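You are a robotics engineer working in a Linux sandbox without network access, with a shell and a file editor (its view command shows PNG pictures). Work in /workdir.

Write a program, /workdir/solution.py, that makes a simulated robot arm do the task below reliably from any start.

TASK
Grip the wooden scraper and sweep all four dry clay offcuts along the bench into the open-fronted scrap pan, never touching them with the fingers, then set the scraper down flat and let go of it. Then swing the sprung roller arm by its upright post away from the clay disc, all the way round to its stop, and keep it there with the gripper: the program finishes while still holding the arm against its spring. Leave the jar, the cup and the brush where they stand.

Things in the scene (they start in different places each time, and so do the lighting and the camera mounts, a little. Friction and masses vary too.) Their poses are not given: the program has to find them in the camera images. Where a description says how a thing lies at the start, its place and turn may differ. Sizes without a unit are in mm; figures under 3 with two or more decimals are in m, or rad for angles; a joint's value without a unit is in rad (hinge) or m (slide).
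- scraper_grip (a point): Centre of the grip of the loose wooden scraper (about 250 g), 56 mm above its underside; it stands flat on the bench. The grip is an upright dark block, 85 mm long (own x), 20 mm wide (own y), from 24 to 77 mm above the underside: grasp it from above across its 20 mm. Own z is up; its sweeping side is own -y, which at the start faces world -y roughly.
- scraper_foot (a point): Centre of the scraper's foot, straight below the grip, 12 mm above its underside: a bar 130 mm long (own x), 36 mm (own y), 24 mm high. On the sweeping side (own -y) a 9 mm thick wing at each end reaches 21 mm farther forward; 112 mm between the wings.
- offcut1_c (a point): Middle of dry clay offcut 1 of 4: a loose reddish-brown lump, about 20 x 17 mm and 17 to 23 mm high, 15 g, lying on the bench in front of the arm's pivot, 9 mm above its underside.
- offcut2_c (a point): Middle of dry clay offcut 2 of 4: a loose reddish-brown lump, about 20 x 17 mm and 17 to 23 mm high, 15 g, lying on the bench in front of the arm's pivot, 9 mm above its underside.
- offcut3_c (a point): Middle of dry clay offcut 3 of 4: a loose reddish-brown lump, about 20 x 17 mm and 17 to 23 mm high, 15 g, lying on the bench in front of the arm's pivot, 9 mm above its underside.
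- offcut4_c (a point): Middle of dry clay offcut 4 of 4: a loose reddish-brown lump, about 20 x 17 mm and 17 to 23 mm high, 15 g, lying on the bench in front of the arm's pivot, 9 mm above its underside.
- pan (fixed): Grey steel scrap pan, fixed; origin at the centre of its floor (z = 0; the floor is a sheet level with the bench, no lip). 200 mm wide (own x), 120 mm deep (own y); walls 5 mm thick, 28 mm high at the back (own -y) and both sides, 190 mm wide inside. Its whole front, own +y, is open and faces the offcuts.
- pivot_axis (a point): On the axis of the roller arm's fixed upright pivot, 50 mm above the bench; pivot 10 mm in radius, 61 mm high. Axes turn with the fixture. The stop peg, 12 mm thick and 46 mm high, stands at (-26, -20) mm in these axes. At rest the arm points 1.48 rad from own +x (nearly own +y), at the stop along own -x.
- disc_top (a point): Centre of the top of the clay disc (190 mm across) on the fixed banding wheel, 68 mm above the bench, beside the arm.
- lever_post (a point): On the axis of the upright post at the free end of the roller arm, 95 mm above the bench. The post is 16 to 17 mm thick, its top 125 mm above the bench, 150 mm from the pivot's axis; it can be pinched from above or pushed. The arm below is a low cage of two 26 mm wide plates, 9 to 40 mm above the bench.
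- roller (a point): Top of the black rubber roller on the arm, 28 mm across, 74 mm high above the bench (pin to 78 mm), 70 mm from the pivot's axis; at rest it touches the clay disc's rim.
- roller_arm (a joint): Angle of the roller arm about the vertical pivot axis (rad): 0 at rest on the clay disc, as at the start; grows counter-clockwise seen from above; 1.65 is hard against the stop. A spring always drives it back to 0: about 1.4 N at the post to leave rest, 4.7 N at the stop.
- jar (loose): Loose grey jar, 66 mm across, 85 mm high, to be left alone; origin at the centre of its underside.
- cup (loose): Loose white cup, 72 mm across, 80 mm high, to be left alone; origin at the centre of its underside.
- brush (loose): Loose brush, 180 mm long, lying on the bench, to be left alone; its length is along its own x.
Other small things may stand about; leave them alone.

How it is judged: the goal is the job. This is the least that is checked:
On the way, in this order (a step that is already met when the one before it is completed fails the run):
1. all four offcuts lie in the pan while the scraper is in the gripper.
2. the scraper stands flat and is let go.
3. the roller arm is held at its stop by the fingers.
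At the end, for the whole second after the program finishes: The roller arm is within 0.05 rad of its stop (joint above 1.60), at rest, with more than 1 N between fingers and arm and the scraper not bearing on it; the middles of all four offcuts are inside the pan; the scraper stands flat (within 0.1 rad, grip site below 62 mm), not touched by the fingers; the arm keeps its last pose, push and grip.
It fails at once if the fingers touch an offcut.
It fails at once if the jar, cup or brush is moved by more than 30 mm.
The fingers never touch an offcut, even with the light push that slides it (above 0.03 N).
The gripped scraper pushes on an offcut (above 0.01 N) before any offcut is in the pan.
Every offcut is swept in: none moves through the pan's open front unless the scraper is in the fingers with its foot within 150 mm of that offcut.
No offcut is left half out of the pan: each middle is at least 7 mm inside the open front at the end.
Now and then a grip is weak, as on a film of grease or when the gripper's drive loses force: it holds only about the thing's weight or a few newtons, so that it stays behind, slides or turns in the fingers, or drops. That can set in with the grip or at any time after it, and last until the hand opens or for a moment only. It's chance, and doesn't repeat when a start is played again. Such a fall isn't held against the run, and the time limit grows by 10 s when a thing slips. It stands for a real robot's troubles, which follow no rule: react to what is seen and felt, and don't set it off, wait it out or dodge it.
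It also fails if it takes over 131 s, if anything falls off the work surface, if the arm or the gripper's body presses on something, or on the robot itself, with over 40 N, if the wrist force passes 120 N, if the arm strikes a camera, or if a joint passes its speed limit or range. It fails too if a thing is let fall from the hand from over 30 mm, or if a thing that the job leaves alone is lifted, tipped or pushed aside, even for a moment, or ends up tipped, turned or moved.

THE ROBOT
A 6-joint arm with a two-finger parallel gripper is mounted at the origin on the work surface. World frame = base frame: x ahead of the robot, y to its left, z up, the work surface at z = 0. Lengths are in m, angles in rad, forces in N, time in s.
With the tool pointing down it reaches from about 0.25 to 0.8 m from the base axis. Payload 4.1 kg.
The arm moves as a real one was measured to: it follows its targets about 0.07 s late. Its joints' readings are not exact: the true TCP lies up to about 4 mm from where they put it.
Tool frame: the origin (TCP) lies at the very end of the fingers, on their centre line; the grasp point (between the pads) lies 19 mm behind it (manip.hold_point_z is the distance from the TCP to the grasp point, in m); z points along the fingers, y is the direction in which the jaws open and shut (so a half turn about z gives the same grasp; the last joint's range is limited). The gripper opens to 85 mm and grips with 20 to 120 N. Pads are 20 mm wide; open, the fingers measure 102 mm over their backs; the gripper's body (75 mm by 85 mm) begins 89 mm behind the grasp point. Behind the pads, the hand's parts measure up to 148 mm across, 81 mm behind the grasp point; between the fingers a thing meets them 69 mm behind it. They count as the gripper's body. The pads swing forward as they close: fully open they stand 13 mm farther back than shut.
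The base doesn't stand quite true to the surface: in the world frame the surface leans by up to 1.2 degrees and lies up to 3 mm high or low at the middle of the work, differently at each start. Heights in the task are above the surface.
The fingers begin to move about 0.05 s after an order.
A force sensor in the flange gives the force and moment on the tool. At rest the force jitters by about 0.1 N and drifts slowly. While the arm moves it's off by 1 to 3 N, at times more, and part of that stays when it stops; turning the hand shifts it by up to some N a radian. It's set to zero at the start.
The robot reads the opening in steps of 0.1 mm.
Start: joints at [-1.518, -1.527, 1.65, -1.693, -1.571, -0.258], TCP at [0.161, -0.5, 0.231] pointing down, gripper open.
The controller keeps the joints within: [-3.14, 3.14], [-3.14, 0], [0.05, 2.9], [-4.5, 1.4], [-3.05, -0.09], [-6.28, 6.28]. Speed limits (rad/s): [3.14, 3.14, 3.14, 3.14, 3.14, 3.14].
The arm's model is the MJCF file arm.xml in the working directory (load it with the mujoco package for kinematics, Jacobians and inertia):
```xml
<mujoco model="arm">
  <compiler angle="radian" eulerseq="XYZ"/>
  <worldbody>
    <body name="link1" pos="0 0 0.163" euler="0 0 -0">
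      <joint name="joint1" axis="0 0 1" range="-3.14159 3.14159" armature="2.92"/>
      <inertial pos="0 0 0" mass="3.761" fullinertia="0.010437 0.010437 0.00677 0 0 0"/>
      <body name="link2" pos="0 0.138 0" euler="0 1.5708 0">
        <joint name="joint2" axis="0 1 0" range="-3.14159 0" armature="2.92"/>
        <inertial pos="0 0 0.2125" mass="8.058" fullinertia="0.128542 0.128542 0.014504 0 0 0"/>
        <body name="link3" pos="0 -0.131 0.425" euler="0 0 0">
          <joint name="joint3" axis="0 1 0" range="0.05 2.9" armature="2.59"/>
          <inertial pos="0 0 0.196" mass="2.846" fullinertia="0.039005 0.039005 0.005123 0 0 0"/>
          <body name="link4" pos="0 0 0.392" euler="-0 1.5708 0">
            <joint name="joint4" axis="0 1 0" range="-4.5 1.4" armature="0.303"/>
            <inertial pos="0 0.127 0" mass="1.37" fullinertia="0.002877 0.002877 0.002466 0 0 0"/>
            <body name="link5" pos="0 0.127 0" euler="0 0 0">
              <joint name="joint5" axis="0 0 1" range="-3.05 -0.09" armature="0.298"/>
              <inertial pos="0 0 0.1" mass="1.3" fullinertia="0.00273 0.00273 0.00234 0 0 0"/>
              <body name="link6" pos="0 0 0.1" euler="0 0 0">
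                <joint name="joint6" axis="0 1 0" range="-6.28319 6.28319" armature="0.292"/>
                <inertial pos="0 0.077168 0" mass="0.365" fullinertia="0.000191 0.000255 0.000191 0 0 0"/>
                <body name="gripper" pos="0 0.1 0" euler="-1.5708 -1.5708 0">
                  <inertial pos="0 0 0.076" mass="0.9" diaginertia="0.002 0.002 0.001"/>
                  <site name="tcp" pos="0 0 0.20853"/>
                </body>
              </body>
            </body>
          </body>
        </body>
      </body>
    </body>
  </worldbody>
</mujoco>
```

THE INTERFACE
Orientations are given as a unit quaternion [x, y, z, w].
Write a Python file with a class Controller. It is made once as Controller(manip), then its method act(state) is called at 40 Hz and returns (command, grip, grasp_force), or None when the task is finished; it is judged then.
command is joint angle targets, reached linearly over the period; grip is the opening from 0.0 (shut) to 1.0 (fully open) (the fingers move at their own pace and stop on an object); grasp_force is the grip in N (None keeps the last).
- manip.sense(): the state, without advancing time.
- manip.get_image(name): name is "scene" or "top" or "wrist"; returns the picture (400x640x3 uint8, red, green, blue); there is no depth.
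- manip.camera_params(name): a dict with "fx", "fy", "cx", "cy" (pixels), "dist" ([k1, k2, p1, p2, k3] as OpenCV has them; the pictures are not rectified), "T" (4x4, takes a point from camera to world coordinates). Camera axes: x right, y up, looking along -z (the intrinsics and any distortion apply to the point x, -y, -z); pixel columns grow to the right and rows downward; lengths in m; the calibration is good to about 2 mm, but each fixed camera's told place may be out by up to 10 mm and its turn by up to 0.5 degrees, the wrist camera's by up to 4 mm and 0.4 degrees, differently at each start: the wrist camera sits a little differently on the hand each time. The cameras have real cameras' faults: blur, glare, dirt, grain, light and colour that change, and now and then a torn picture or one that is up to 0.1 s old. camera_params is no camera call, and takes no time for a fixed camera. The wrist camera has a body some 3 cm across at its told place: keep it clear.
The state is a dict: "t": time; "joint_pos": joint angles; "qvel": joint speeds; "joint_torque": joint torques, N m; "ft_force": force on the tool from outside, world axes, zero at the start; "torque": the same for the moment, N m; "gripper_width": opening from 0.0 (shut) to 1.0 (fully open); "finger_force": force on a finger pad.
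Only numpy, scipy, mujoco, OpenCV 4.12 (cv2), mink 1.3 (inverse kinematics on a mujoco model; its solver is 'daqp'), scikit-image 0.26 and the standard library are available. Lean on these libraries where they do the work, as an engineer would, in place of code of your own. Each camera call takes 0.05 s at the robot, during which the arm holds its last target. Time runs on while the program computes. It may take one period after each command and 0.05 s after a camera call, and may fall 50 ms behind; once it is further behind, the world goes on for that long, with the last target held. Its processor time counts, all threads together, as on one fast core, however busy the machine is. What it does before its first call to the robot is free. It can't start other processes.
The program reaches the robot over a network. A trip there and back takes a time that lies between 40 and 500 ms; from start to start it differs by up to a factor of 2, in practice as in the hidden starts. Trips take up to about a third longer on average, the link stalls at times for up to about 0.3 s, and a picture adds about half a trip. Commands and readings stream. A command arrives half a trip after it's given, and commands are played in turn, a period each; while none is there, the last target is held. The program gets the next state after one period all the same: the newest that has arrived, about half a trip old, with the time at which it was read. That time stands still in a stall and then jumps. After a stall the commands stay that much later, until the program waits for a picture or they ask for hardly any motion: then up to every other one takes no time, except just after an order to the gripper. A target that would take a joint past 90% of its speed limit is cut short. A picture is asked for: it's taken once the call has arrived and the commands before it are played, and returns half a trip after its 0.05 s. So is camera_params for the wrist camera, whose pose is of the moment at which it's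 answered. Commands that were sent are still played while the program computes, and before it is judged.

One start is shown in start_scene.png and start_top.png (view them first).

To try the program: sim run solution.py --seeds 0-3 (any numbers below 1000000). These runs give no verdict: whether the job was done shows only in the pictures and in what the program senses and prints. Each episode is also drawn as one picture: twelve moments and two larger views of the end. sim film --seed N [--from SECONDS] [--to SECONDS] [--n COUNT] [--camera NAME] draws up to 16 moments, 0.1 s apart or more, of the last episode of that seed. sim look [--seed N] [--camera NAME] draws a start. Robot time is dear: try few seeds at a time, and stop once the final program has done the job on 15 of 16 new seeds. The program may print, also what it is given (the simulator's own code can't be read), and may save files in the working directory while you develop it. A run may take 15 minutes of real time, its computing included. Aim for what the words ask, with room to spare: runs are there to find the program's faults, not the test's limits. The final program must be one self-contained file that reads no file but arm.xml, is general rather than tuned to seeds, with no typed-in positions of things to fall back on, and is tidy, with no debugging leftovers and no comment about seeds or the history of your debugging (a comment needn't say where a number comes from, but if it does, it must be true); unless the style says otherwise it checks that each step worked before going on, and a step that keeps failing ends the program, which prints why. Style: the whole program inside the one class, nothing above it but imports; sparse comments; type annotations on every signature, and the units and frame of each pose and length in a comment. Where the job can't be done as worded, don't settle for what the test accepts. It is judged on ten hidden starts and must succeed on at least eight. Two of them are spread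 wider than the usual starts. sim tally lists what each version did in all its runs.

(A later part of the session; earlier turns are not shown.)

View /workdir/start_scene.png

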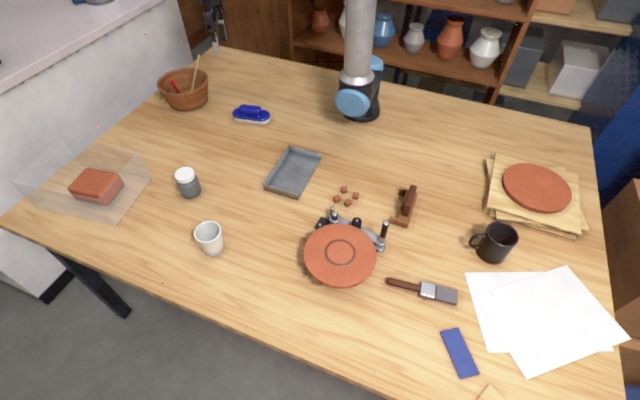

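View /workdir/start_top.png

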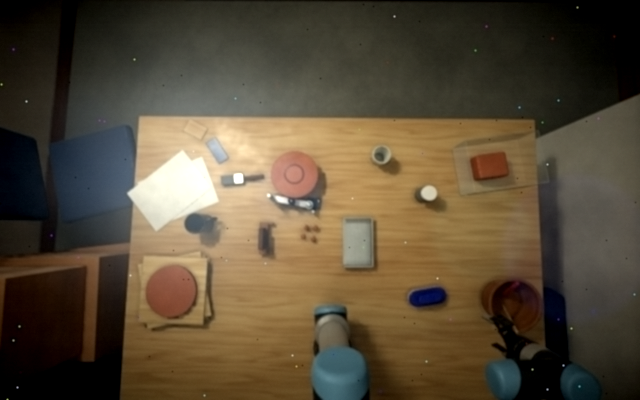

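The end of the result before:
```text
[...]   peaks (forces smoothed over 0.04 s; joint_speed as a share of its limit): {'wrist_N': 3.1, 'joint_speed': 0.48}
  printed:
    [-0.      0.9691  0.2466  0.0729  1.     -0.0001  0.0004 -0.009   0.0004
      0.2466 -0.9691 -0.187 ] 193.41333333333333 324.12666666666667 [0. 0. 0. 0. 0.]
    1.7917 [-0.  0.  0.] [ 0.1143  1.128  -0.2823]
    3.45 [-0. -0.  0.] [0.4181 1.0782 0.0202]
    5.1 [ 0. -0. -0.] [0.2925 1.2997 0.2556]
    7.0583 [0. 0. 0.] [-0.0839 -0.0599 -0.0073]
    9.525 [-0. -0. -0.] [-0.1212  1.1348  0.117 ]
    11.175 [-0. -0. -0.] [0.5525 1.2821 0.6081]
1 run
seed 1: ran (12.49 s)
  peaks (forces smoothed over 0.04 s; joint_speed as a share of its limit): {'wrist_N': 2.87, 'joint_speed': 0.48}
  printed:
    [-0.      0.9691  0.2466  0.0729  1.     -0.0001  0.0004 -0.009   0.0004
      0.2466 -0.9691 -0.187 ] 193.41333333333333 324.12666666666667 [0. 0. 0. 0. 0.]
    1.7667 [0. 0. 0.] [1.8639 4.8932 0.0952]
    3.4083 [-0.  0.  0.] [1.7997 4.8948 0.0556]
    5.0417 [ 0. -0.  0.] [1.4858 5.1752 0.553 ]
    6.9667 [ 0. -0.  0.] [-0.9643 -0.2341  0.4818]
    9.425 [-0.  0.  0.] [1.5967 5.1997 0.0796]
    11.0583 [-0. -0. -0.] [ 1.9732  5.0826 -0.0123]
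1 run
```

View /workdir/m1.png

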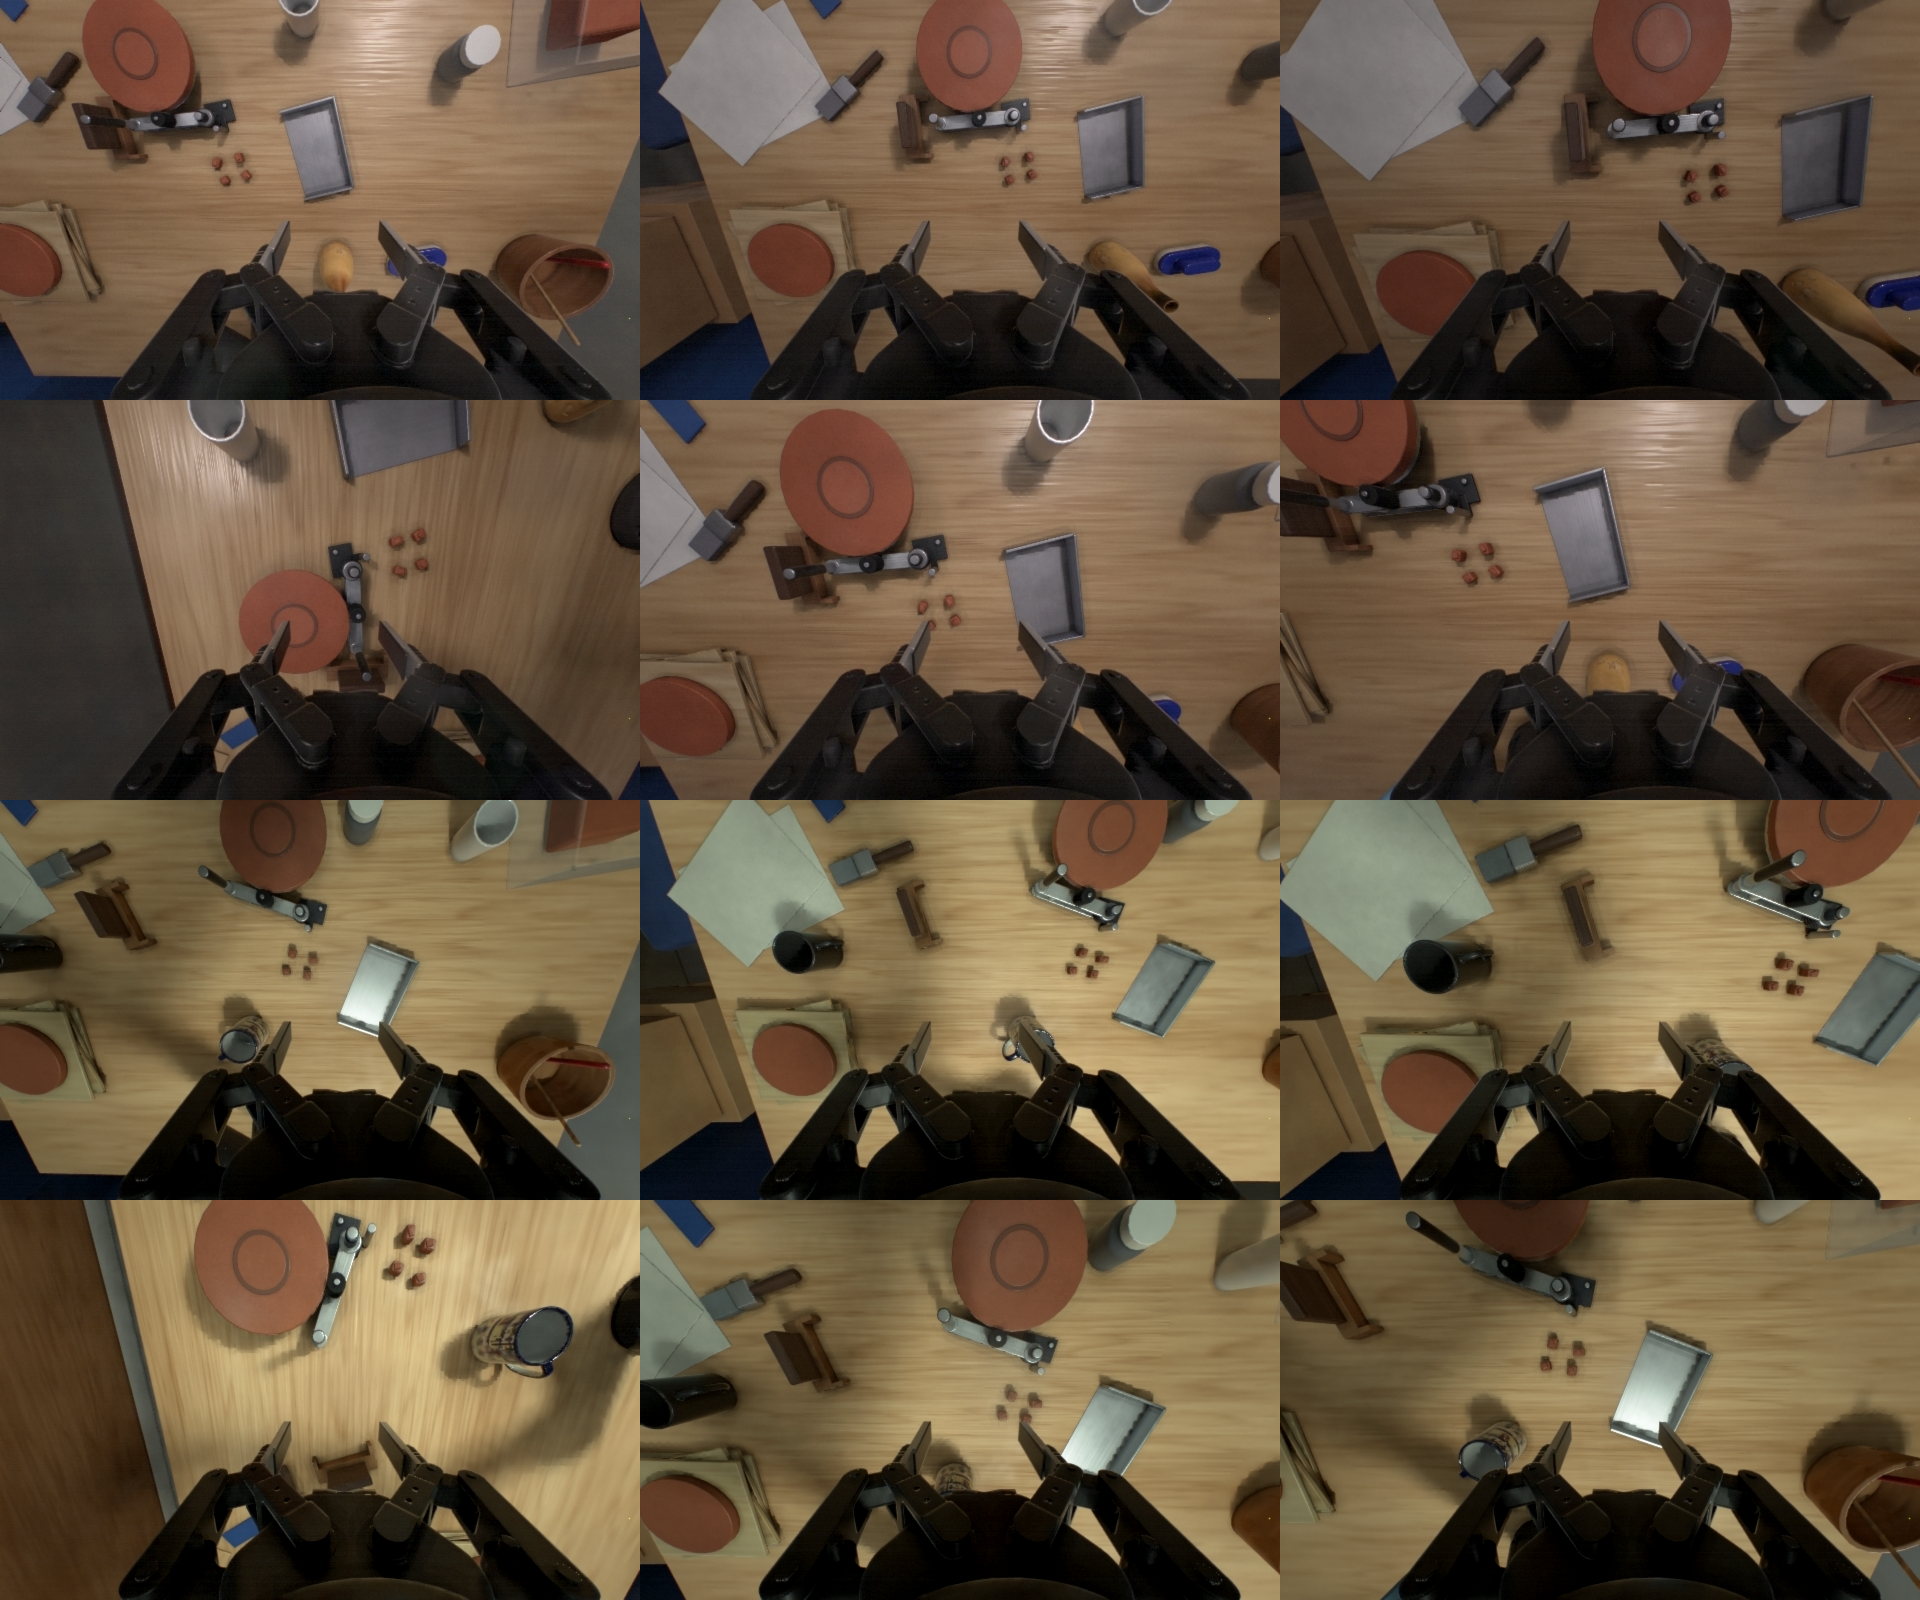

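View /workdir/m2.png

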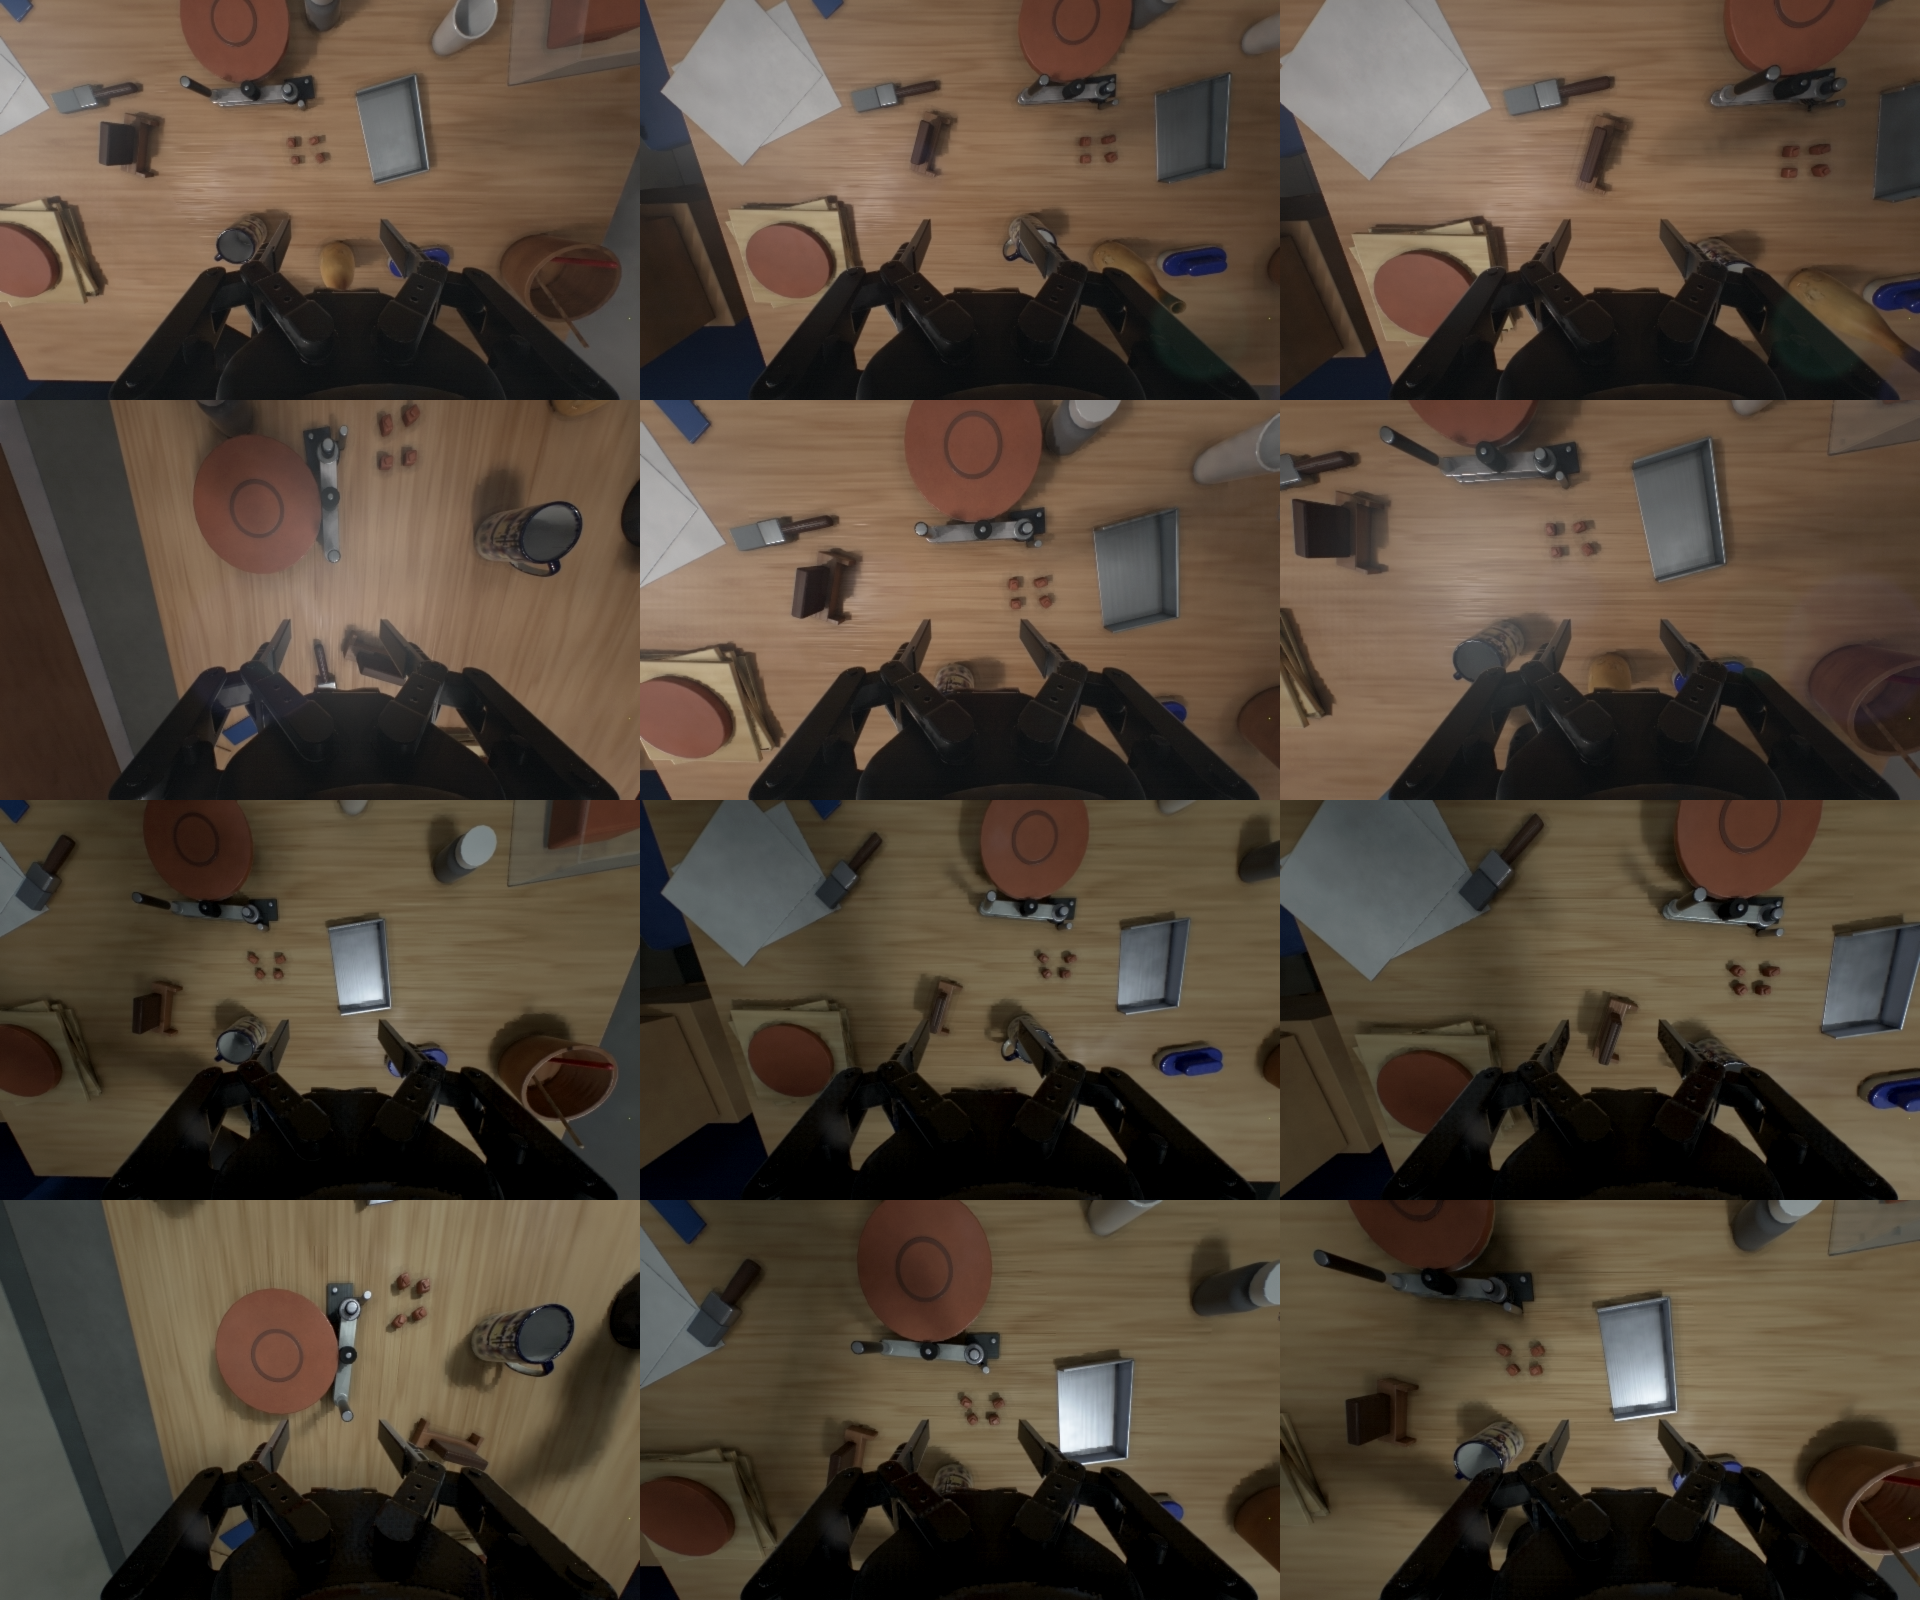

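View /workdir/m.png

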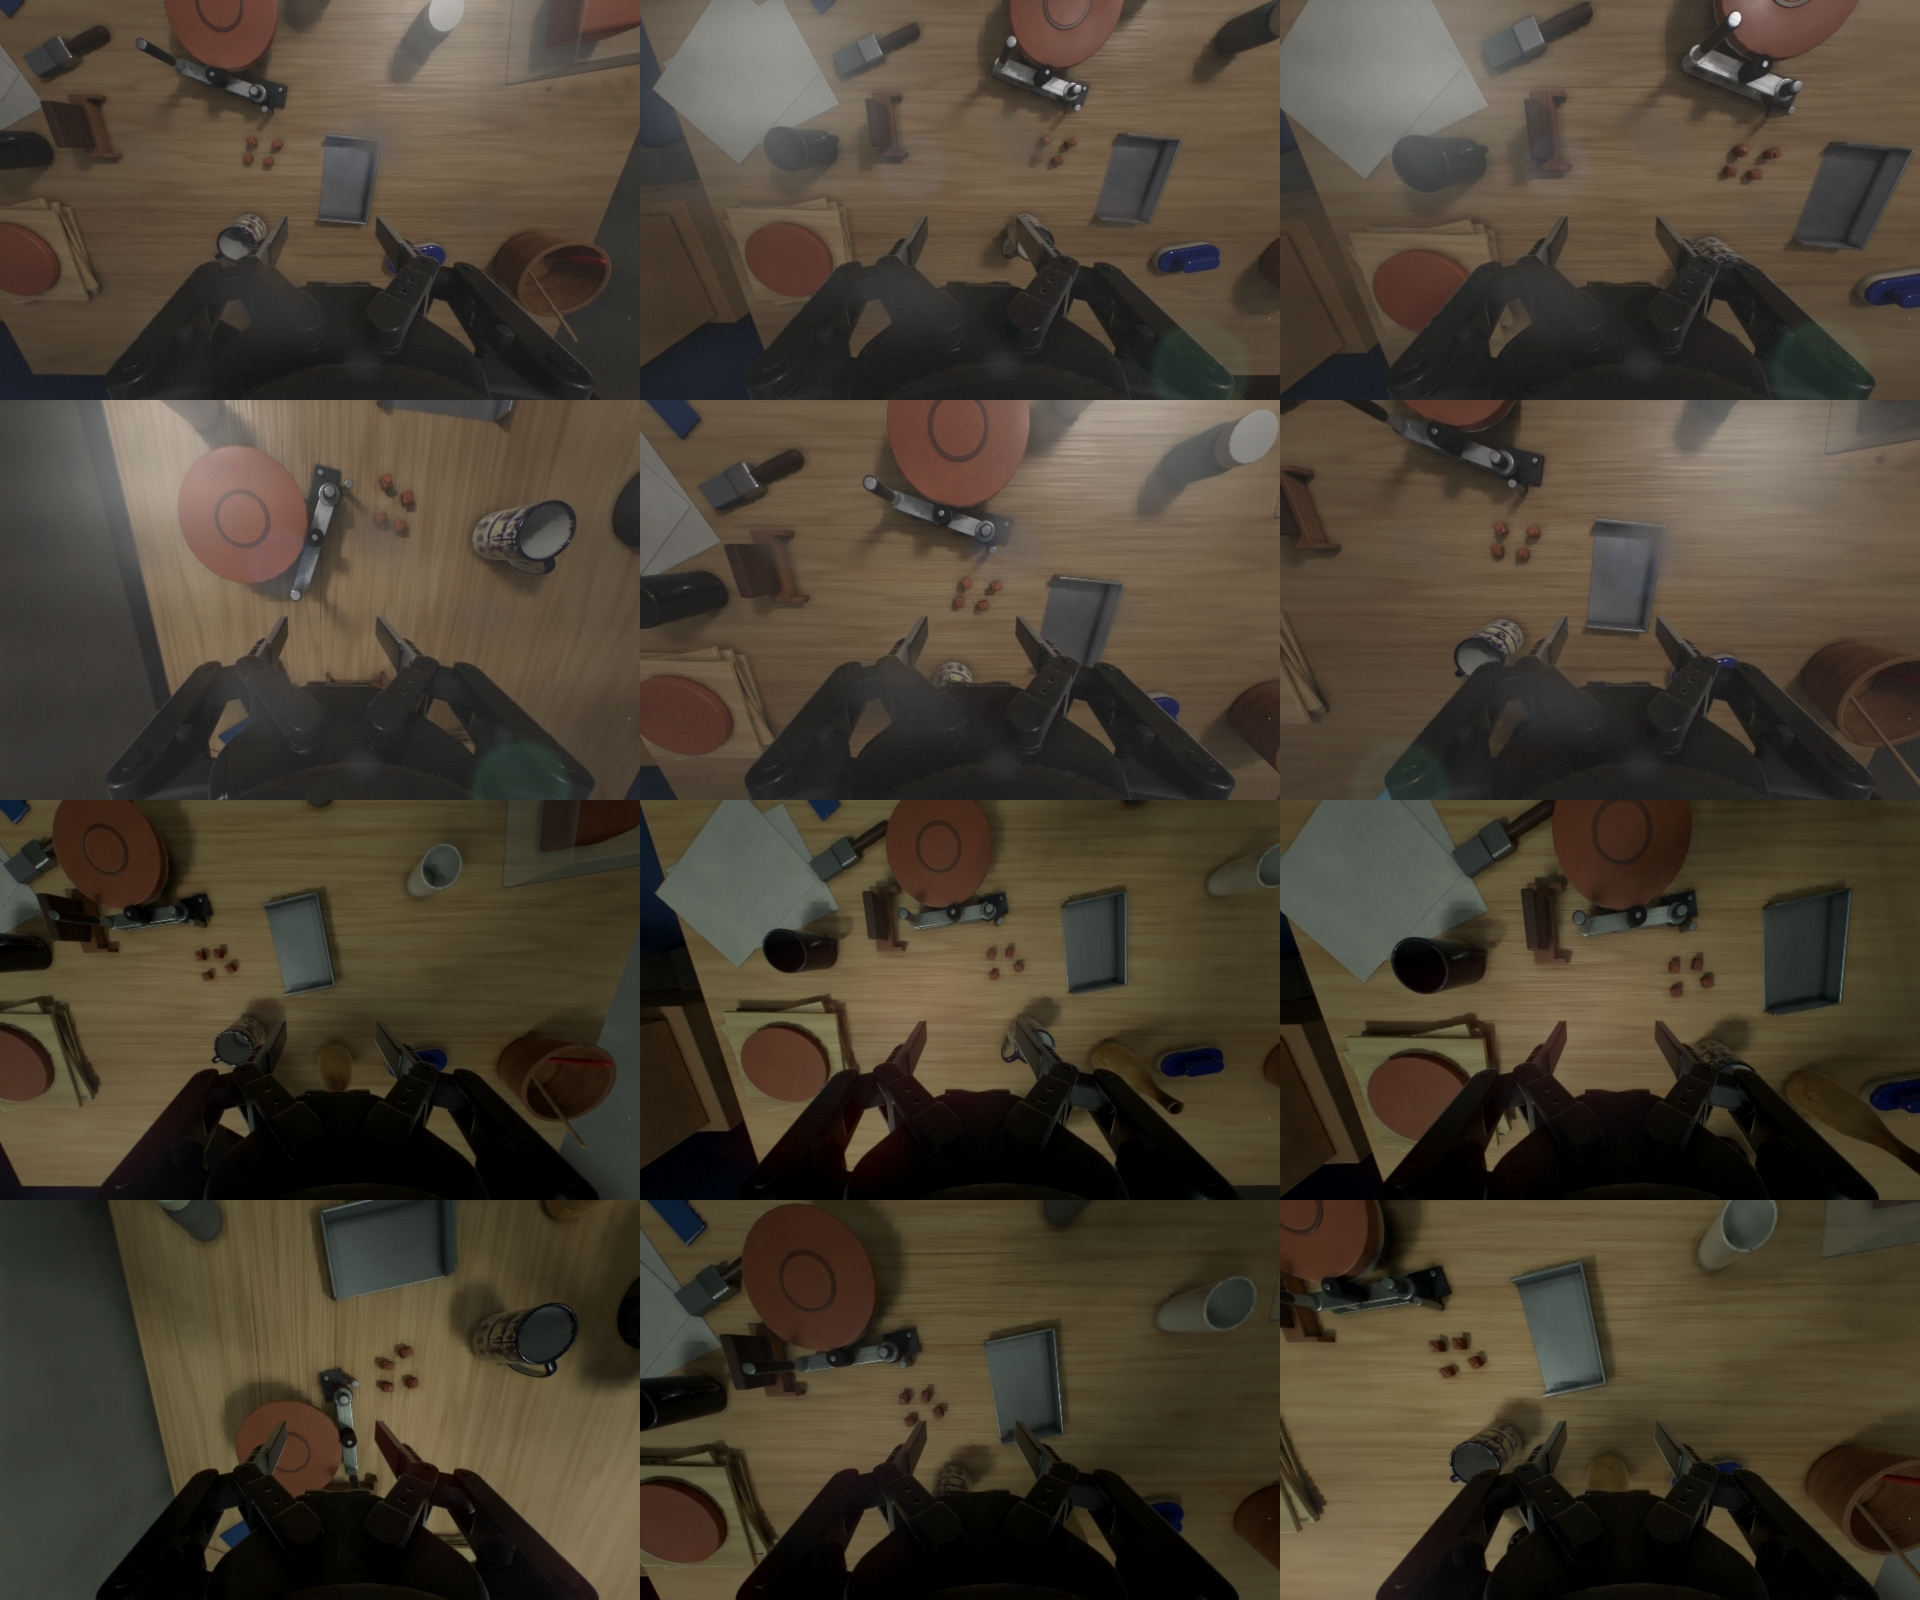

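```bash
cd /workdir; cat > feat.py <<'E'
import cv2,numpy as np,pickle,sys
rows=[]
for s in [14,11,9,20,28,1]:
    L=pickle.load(open(f'data/s{s}.pkl','rb')); im=L[1][0]
    f=np.log(cv2.GaussianBlur(im.astype(np.float32),(0,0),.8)+6)
    F=np.dstack([f[...,0]-f[...,1],f[...,0]-f[...,2],f.mean(2)])
    med=np.median(F[60:220,200:520].reshape(-1,3),0); print(s,med)
    G=F-med
    out=np.hstack([G[:240,150:600,0]*400+80,-G[:240,150:600,1]*250+80,-G[:240,150:600,2]*150+80, (F[...,0]-F[...,1]*med[0]/med[1])[:240,150:600]*500+100])
    rows.append(np.clip(out,0,255).astype(np.uint8))
cv2.imwrite('m.png',np.vstack(rows))
z=[]
for s,k,x,y in [(11,3,190,0),(20,3,210,60),(9,3,190,0),(11,2,200,30),(9,4,120,100),(14,2,230,40)]:
    im=pickle.load(open(f'data/s{s}.pkl','rb'))[k][0][y:y+180,x:x+200,::-1]
    z.append(cv2.resize(cv2.convertScaleAbs(im,alpha=1.4),None,fx=3.2,fy=3.2,interpolation=cv2.INTER_CUBIC))
cv2.imwrite('m1.png',np.vstack([np.hstack(z[:3]),np.hstack(z[3:])]))
E
python feat.py
```

View /workdir/m.png

View /workdir/m1.png

```text
14 [0.212991   0.46444368 4.686044  ]
11 [0.1495595  0.51041174 4.8814116 ]
9 [0.22747755 0.47557306 4.634304  ]
20 [0.13599277 0.43226624 4.474314  ]
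28 [0.1589706  0.37205267 4.550002  ]
1 [0.1384933  0.49555087 4.397889  ]
```

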